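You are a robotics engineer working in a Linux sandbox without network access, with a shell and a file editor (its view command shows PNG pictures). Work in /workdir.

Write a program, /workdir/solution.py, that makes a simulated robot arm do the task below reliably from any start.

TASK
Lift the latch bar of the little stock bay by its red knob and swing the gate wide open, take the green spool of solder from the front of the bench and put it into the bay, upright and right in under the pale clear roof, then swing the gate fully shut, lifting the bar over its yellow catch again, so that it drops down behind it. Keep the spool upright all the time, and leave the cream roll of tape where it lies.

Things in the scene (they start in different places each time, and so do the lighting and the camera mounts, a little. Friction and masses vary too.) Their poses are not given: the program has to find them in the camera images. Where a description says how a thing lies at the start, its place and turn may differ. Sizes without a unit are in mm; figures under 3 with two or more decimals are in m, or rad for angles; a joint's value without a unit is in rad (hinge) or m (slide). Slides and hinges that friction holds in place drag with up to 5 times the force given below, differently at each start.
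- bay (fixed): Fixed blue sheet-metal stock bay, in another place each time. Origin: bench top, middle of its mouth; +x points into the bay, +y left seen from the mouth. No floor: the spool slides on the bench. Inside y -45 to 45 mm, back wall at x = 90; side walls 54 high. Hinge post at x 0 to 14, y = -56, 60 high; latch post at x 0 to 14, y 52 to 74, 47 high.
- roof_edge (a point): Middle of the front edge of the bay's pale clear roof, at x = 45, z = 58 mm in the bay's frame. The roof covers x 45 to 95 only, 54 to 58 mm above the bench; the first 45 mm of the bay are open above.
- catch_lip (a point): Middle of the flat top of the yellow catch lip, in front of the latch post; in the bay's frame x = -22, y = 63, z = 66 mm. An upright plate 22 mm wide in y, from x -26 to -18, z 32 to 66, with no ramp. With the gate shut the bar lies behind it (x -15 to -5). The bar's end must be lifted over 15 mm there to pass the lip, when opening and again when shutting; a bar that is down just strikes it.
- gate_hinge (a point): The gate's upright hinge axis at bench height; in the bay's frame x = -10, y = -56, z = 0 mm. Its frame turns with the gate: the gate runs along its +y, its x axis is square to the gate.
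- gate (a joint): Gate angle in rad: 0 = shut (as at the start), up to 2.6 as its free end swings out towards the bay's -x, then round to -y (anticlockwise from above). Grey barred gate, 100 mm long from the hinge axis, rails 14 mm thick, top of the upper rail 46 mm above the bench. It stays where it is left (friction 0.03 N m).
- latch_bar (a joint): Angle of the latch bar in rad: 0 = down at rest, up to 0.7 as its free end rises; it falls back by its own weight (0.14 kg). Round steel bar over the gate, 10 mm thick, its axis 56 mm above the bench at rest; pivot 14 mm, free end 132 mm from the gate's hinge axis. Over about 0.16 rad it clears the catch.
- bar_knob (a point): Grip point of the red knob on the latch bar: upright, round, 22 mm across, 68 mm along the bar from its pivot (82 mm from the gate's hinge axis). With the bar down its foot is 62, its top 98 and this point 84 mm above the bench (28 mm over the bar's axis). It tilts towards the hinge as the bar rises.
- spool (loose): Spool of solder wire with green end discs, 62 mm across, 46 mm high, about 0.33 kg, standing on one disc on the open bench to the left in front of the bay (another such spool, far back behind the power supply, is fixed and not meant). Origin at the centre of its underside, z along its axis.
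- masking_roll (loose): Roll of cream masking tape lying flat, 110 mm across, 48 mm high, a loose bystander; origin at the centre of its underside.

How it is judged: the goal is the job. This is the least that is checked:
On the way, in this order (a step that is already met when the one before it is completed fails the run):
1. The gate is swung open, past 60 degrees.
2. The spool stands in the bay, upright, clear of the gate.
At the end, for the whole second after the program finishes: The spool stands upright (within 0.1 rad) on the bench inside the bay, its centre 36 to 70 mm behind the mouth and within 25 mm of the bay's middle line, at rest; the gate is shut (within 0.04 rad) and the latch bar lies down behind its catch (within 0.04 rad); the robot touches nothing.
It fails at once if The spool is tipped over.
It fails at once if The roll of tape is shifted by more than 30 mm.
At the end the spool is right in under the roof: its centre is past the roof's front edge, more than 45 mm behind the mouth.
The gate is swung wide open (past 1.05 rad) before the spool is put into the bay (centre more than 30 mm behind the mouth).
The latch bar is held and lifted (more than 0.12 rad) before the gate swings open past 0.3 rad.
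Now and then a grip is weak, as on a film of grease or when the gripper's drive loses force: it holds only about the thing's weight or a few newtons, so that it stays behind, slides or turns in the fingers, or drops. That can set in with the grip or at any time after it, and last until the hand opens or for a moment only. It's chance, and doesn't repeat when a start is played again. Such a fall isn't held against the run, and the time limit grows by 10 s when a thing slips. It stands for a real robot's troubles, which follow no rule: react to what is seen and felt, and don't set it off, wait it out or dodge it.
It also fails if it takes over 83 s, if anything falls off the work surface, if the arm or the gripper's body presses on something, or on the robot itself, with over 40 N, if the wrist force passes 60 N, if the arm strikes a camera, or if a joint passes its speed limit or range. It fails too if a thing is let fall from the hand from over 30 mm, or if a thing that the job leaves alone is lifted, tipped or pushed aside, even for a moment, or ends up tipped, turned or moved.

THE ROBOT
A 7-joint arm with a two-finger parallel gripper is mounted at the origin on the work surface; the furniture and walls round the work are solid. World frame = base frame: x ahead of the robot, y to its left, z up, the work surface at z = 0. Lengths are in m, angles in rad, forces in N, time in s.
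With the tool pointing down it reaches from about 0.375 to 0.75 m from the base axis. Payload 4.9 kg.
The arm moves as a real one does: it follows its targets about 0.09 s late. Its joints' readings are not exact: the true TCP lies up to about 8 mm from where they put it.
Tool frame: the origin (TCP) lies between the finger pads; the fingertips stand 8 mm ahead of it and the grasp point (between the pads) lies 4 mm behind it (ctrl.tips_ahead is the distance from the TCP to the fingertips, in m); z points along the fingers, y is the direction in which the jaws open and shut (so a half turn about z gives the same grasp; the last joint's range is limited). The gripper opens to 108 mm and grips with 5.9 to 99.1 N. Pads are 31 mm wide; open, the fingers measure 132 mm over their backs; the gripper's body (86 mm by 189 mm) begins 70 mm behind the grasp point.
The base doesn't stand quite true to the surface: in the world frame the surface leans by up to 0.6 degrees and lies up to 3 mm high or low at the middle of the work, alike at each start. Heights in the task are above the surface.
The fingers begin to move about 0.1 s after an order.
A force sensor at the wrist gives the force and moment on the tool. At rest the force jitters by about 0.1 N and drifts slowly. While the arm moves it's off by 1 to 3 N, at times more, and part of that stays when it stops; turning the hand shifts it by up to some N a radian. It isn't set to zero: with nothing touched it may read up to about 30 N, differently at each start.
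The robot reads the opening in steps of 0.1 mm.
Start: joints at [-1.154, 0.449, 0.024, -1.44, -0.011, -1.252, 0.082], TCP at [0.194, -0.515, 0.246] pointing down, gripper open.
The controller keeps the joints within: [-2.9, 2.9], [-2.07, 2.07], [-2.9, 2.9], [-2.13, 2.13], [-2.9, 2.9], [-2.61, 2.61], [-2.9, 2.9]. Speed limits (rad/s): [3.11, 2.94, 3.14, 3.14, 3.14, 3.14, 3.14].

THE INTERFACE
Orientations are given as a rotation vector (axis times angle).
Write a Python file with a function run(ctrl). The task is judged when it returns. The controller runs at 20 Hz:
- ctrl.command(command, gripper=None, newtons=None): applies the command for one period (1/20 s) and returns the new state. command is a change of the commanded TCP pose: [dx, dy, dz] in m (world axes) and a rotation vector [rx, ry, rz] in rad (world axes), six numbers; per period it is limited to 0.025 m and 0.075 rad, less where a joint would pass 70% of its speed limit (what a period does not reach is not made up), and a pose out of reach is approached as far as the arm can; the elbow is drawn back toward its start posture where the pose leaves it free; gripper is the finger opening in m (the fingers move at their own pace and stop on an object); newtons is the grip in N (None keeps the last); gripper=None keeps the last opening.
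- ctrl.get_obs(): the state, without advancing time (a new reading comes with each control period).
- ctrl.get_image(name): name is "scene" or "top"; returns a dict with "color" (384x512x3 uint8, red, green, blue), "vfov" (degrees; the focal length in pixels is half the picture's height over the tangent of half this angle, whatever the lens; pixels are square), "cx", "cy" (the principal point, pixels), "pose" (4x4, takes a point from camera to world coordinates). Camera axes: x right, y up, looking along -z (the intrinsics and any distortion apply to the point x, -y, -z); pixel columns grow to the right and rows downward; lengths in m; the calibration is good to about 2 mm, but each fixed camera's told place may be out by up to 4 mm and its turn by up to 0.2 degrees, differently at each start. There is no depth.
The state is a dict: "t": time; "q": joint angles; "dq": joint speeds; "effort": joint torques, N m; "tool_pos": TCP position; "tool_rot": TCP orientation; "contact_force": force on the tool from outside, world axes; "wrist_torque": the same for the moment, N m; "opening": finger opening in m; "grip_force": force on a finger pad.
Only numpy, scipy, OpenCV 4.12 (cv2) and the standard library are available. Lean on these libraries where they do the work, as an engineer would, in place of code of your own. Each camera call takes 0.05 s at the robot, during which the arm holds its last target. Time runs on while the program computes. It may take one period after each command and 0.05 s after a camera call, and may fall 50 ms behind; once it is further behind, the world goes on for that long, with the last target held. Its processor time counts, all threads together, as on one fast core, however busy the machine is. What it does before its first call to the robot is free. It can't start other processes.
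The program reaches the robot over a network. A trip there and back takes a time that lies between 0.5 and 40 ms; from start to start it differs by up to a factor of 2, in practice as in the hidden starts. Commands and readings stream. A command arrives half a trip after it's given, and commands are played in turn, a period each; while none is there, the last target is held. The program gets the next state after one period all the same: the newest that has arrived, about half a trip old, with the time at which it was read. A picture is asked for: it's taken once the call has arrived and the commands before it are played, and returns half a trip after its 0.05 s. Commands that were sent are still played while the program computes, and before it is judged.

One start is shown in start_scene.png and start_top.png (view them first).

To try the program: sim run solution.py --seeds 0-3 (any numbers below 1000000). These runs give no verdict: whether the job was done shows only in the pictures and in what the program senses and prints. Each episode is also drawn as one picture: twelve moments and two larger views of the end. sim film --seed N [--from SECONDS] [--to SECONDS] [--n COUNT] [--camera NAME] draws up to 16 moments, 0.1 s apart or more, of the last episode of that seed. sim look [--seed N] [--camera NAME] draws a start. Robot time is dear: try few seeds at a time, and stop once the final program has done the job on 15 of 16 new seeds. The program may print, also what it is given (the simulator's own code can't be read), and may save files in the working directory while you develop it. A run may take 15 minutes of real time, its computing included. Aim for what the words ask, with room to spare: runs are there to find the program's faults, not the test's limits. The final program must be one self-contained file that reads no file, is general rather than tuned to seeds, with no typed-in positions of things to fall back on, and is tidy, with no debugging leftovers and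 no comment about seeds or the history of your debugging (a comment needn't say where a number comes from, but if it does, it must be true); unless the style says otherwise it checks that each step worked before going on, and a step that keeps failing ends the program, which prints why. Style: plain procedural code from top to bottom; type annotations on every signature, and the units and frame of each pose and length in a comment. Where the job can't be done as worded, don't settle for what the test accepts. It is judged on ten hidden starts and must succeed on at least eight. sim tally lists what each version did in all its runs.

View /workdir/start_scene.png

View /workdir/start_top.png

```bash
cd /workdir; ls -la; sim --help; sim run --help; sim look --help; sim film --help; nproc; python3 -V
```

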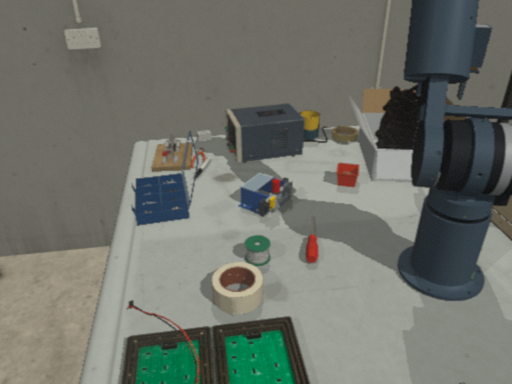

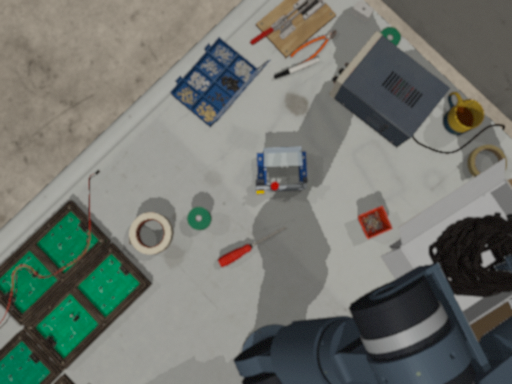

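```text
total 536
drwxr-xr-x  3 agent agent   4096 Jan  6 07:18 .
drwxr-xr-x 23 root  root    4096 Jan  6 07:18 ..
drwxr-xr-x  2 agent agent   4096 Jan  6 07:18 pics
-rw-r--r--  1 agent agent 264481 Jan  1  1970 start_scene.png
-rw-r--r--  1 agent agent 266423 Jan  1  1970 start_top.png
usage: sim [-h] {run,look,film,tally} ...

positional arguments:
  {run,look,film,tally}

options:
  -h, --help            show this help message and exit
usage: sim run [-h] [--seeds SEEDS] [--film] program

positional arguments:
  program

options:
  -h, --help     show this help message and exit
  --seeds SEEDS
  --film
usage: sim look [-h] [--seed SEED] [--camera CAMERA]

options:
  -h, --help       show this help message and exit
  --seed SEED
  --camera CAMERA
usage: sim film [-h] [--seed SEED] [--from START] [--to STOP] [--n N]
                [--camera CAMERA]

options:
  -h, --help       show this help message and exit
  --seed SEED
  --from START
  --to STOP
  --n N
  --camera CAMERA
4
Python 3.13.15
```

```bash
cd /workdir; mkdir -p data; cat > cap.py <<'E'
import numpy as np, pickle, time, os
def run(ctrl):
    o=ctrl.get_obs()
    d={'obs':o}
    for n in ('scene','top'):
        d[n]=ctrl.get_image(n)
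        d[n+'2']=ctrl.get_image(n)
    k=len(os.listdir('/workdir/data'))
    pickle.dump(d,open(f'/workdir/data/c{k}.pkl','wb'))
    np.set_printoptions(precision=4,suppress=True)
    print(k,o, ctrl.tips_ahead, [a for a in dir(ctrl) if not a.startswith('_')])
    for n in ('scene','top'):
        print({a:b for a,b in d[n].items() if a!='color'})
E
sim run cap.py --seeds 0-1; ls data pics; sim tally
```

```text
seed 0: ran (1.55 s)
  peaks (forces smoothed over 0.04 s; joint_speed as a share of its limit): {'wrist_N': 0.02, 'joint_speed': 0.0}
  printed:
    0 {'t': 0.0, 'q': array([-1.1538,  0.4499,  0.0244, -1.4406, -0.0111, -1.2524,  0.0816]), 'dq': array([-0.0012, -0.0006, -0.001 ,  0.    ,  0.0006,  0.0021,  0.0001]), 'effort': array([  0.0626, -40.1646,  -1.9534,  14.8031,  -0.839 ,  -0.0014,
             0.067 ]), 'tool_pos': array([ 0.1941, -0.5144,  0.246 ]), 'tool_rot': array([-2.5834,  1.7865,  0.0015]), 'contact_force': array([  6.5484,  12.7842, -21.4262]), 'wrist_torque': array([ 0.4139, -0.016 ,  0.1153]), 'grip_force': 0.0, 'opening': 0.10758300000000001} 0.008 ['MotionError', 'command', 'get_image', 'get_obs', 'tips_ahead']
    {'vfov': 48.62874811042358, 'cx': 253.1036000371322, 'cy': 191.5312188808709, 'pose': array([[-0.8119,  0.2885, -0.5076, -0.1253],
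           [-0.5835, -0.4298,  0.689 ,  0.829 ],
           [-0.0194,  0.8556,  0.5173,  0.6537],
           [ 0.    ,  0.    ,  0.    ,  1.    ]])}
    {'vfov': 41.02535716823323, 'cx': 251.79909246735212, 'cy': 187.007635207912, 'pose': array([[ 0.0041,  0.9938, -0.1107,  0.3287],
           [-1.    ,  0.0047,  0.0049,  0.095 ],
           [ 0.0054,  0.1107,  0.9938,  1.3851],
           [ 0.    ,  0.    ,  0.    ,  1.    ]])}
seed 1: ran (1.56 s)
  peaks (forces smoothed over 0.04 s; joint_speed as a share of its limit): {'wrist_N': 0.02, 'joint_speed': 0.0}
  printed:
    1 {'t': 0.0, 'q': array([-1.1538,  0.4499,  0.0243, -1.4406, -0.011 , -1.2523,  0.0816]), 'dq': array([-0.001 , -0.0001,  0.0014,  0.0011,  0.0008,  0.0011,  0.0005]), 'effort': array([  0.0723, -40.092 ,  -1.9185,  14.8895,  -0.7744,   0.0265,
             0.0659]), 'tool_pos': array([ 0.1941, -0.5144,  0.246 ]), 'tool_rot': array([-2.5834,  1.7864,  0.0014]), 'contact_force': array([  1.9585, -12.0462,  -5.5212]), 'wrist_torque': array([ 0.0328, -0.0096,  0.0185]), 'grip_force': 0.0, 'opening': 0.10758300000000001} 0.008 ['MotionError', 'command', 'get_image', 'get_obs', 'tips_ahead']
    {'vfov': 48.62874811042358, 'cx': 253.1036000371322, 'cy': 191.5312188808709, 'pose': array([[-0.7869,  0.3207, -0.5271, -0.11  ],
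           [-0.6171, -0.4101,  0.6716,  0.8468],
           [-0.0008,  0.8538,  0.5206,  0.6582],
           [ 0.    ,  0.    ,  0.    ,  1.    ]])}
    {'vfov': 41.02535716823323, 'cx': 251.79909246735212, 'cy': 187.007635207912, 'pose': array([[-0.0193,  0.9961, -0.086 ,  0.331 ],
           [-0.9998, -0.0184,  0.0112,  0.0836],
           [ 0.0096,  0.0862,  0.9962,  1.3823],
           [ 0.    ,  0.    ,  0.    ,  1.    ]])}
2 run
data:
c0.pkl
c1.pkl

pics:
version 1, cap.py: 2 runs, on seeds 0-1; peak wrist force 0 N, highest fall 0 mm, largest shift of a thing to be left alone 0 mm
The program as it stands hasn't run.
```

```bash
cd /workdir; sed -i '/print/d;/for n in (.scene.,.top.):$/{x;s/^/x/;/xx/{x;d};x}' cap.py; cat cap.py; sim run cap.py --seeds 2-11 | grep -c ran; cat > v.py <<'E'
import pickle,cv2,numpy as np
ds=[pickle.load(open(f'data/c{k}.pkl','rb')) for k in range(12)]
for n in('top','scene'):
    im=np.vstack([np.hstack([d[n]['color'] for d in ds[r*3:r*3+3]]) for r in range(4)])
    cv2.imwrite(f'all_{n}.png',im[:,:,::-1])
print(np.std(ds[0]['top']['color'].astype(float)-ds[0]['top2']['color']))
E
python3 v.py
```

View /workdir/all_top.png

View /workdir/all_scene.png

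```text
import numpy as np, pickle, time, os
def run(ctrl):
    o=ctrl.get_obs()
    d={'obs':o}
    for n in ('scene','top'):
        d[n]=ctrl.get_image(n)
        d[n+'2']=ctrl.get_image(n)
    k=len(os.listdir('/workdir/data'))
    pickle.dump(d,open(f'/workdir/data/c{k}.pkl','wb'))
10
1.3485373226788457
```

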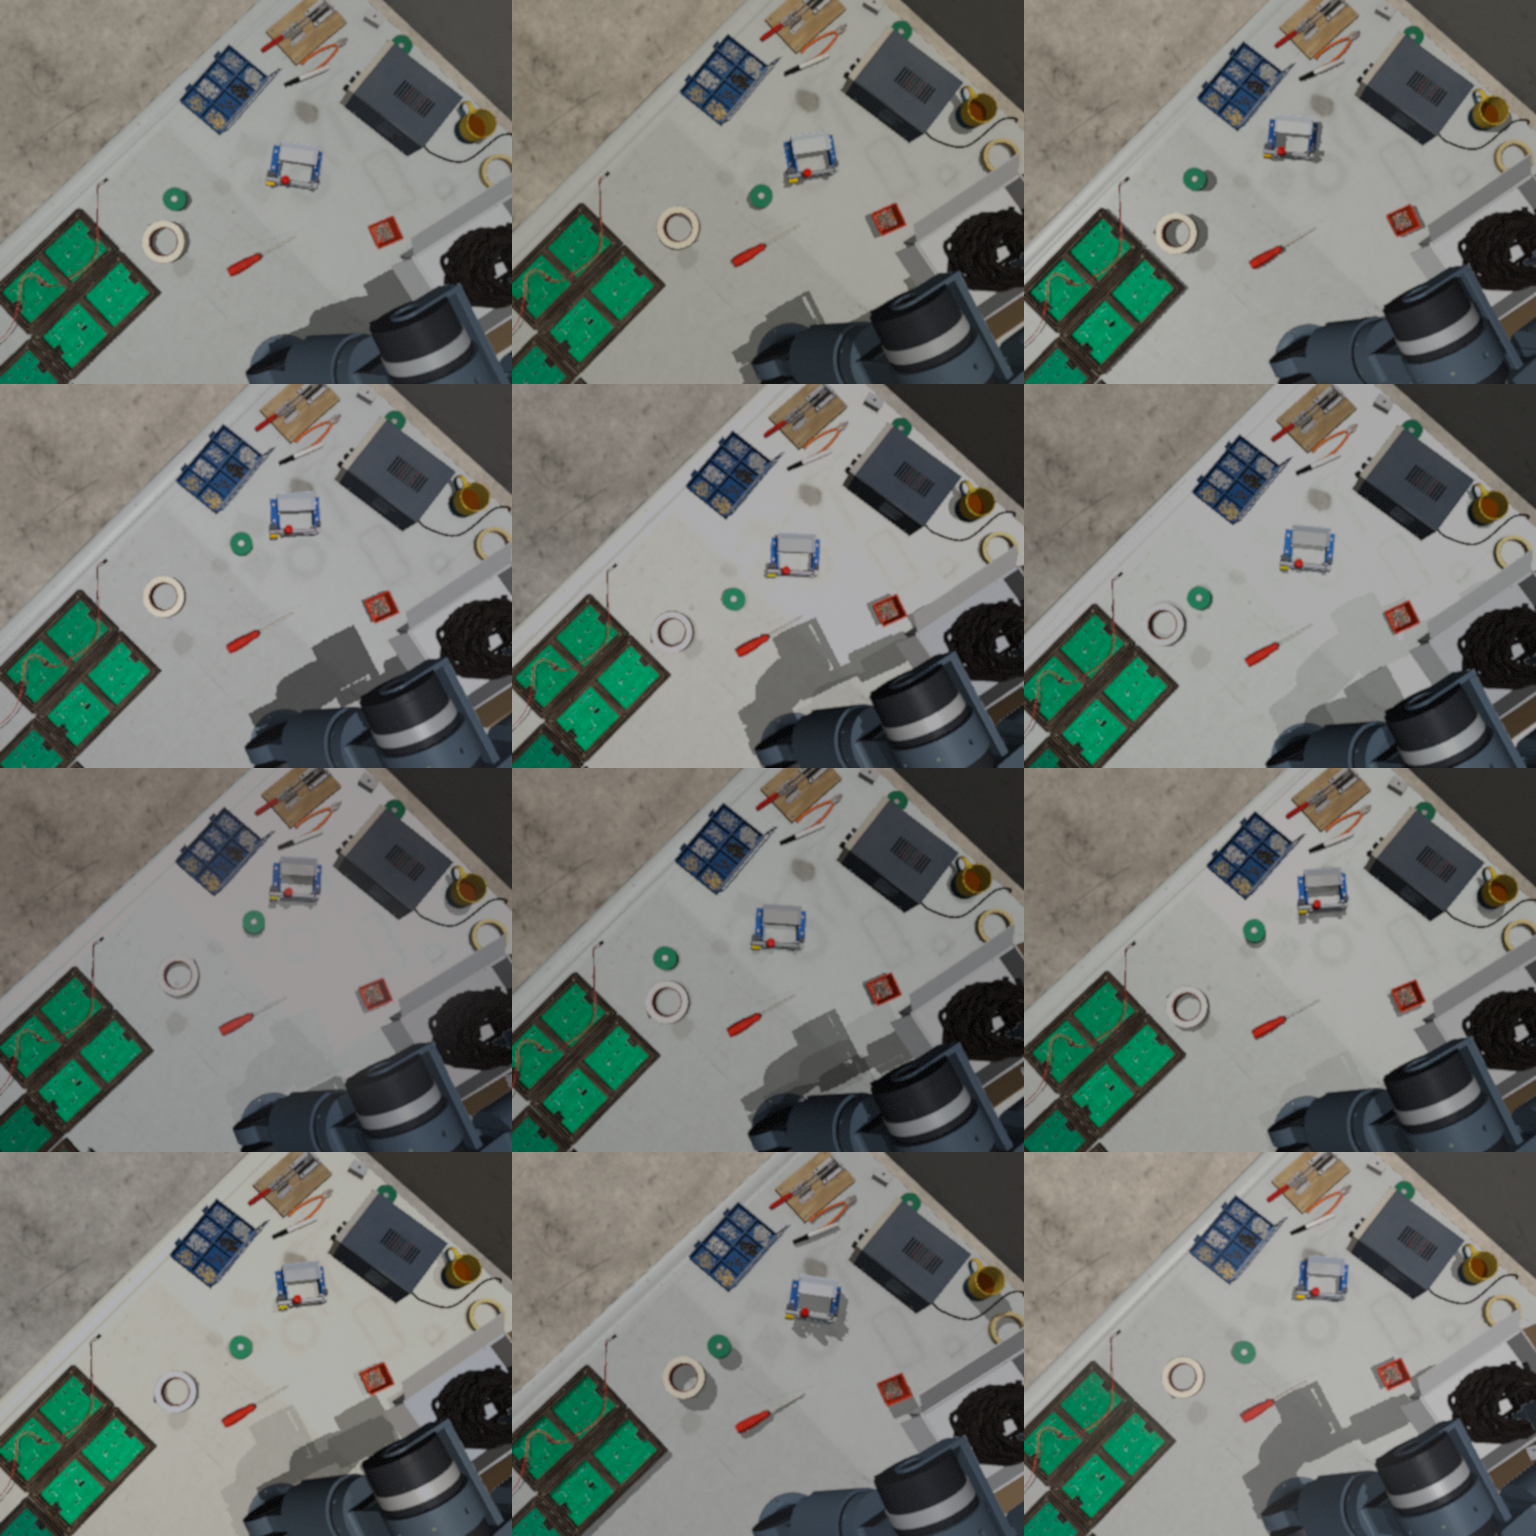

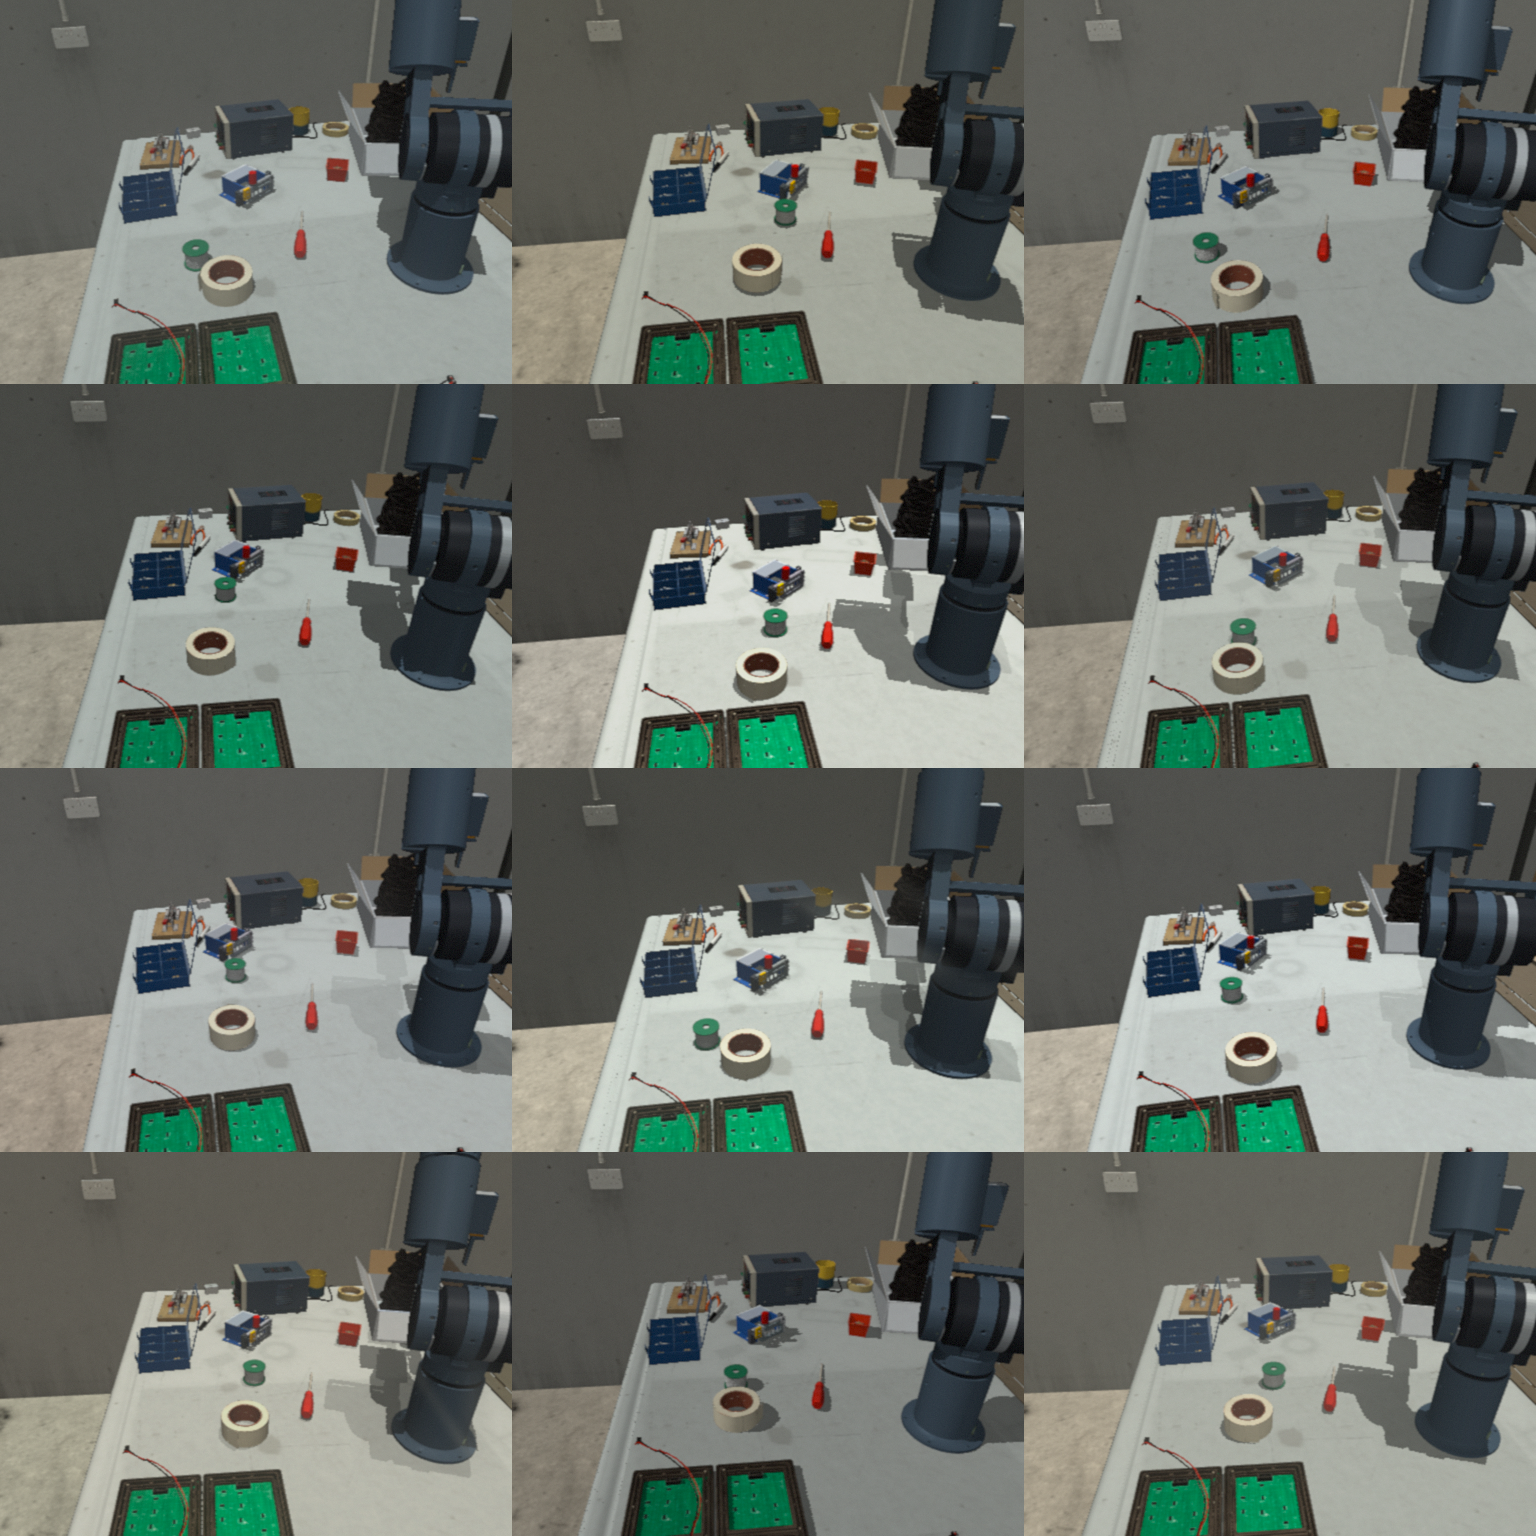

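```bash
cd /workdir; cat > v2.py <<'E'
import pickle,cv2,numpy as np
ds=[pickle.load(open(f'data/c{k}.pkl','rb')) for k in range(12)]
def knob(im,box):
    f=im.astype(float); r=f[...,0]-np.maximum(f[...,1],f[...,2])
    m=np.zeros_like(r); m[box[1]:box[3],box[0]:box[2]]=1
    r=cv2.GaussianBlur(r*m,(0,0),2); y,x=np.unravel_index(r.argmax(),r.shape); return x,y
for n,box,off in(('top',(240,110,340,200),(8,-12)),('scene',(210,140,310,200),(-4,8))):
    t=[]
    for d in ds:
        x,y=knob(d[n]['color'],box); x+=off[0];y+=off[1]
        t.append(cv2.resize(d[n]['color'][y-32:y+32,x-40:x+40],None,fx=6,fy=6,interpolation=cv2.INTER_CUBIC))
    im=np.vstack([np.hstack(t[r*3:r*3+3]) for r in range(4)])
    cv2.imwrite(f'z_{n}.png',im[:,:,::-1])
E
python3 v2.py
```

View /workdir/z_top.png

View /workdir/z_scene.png

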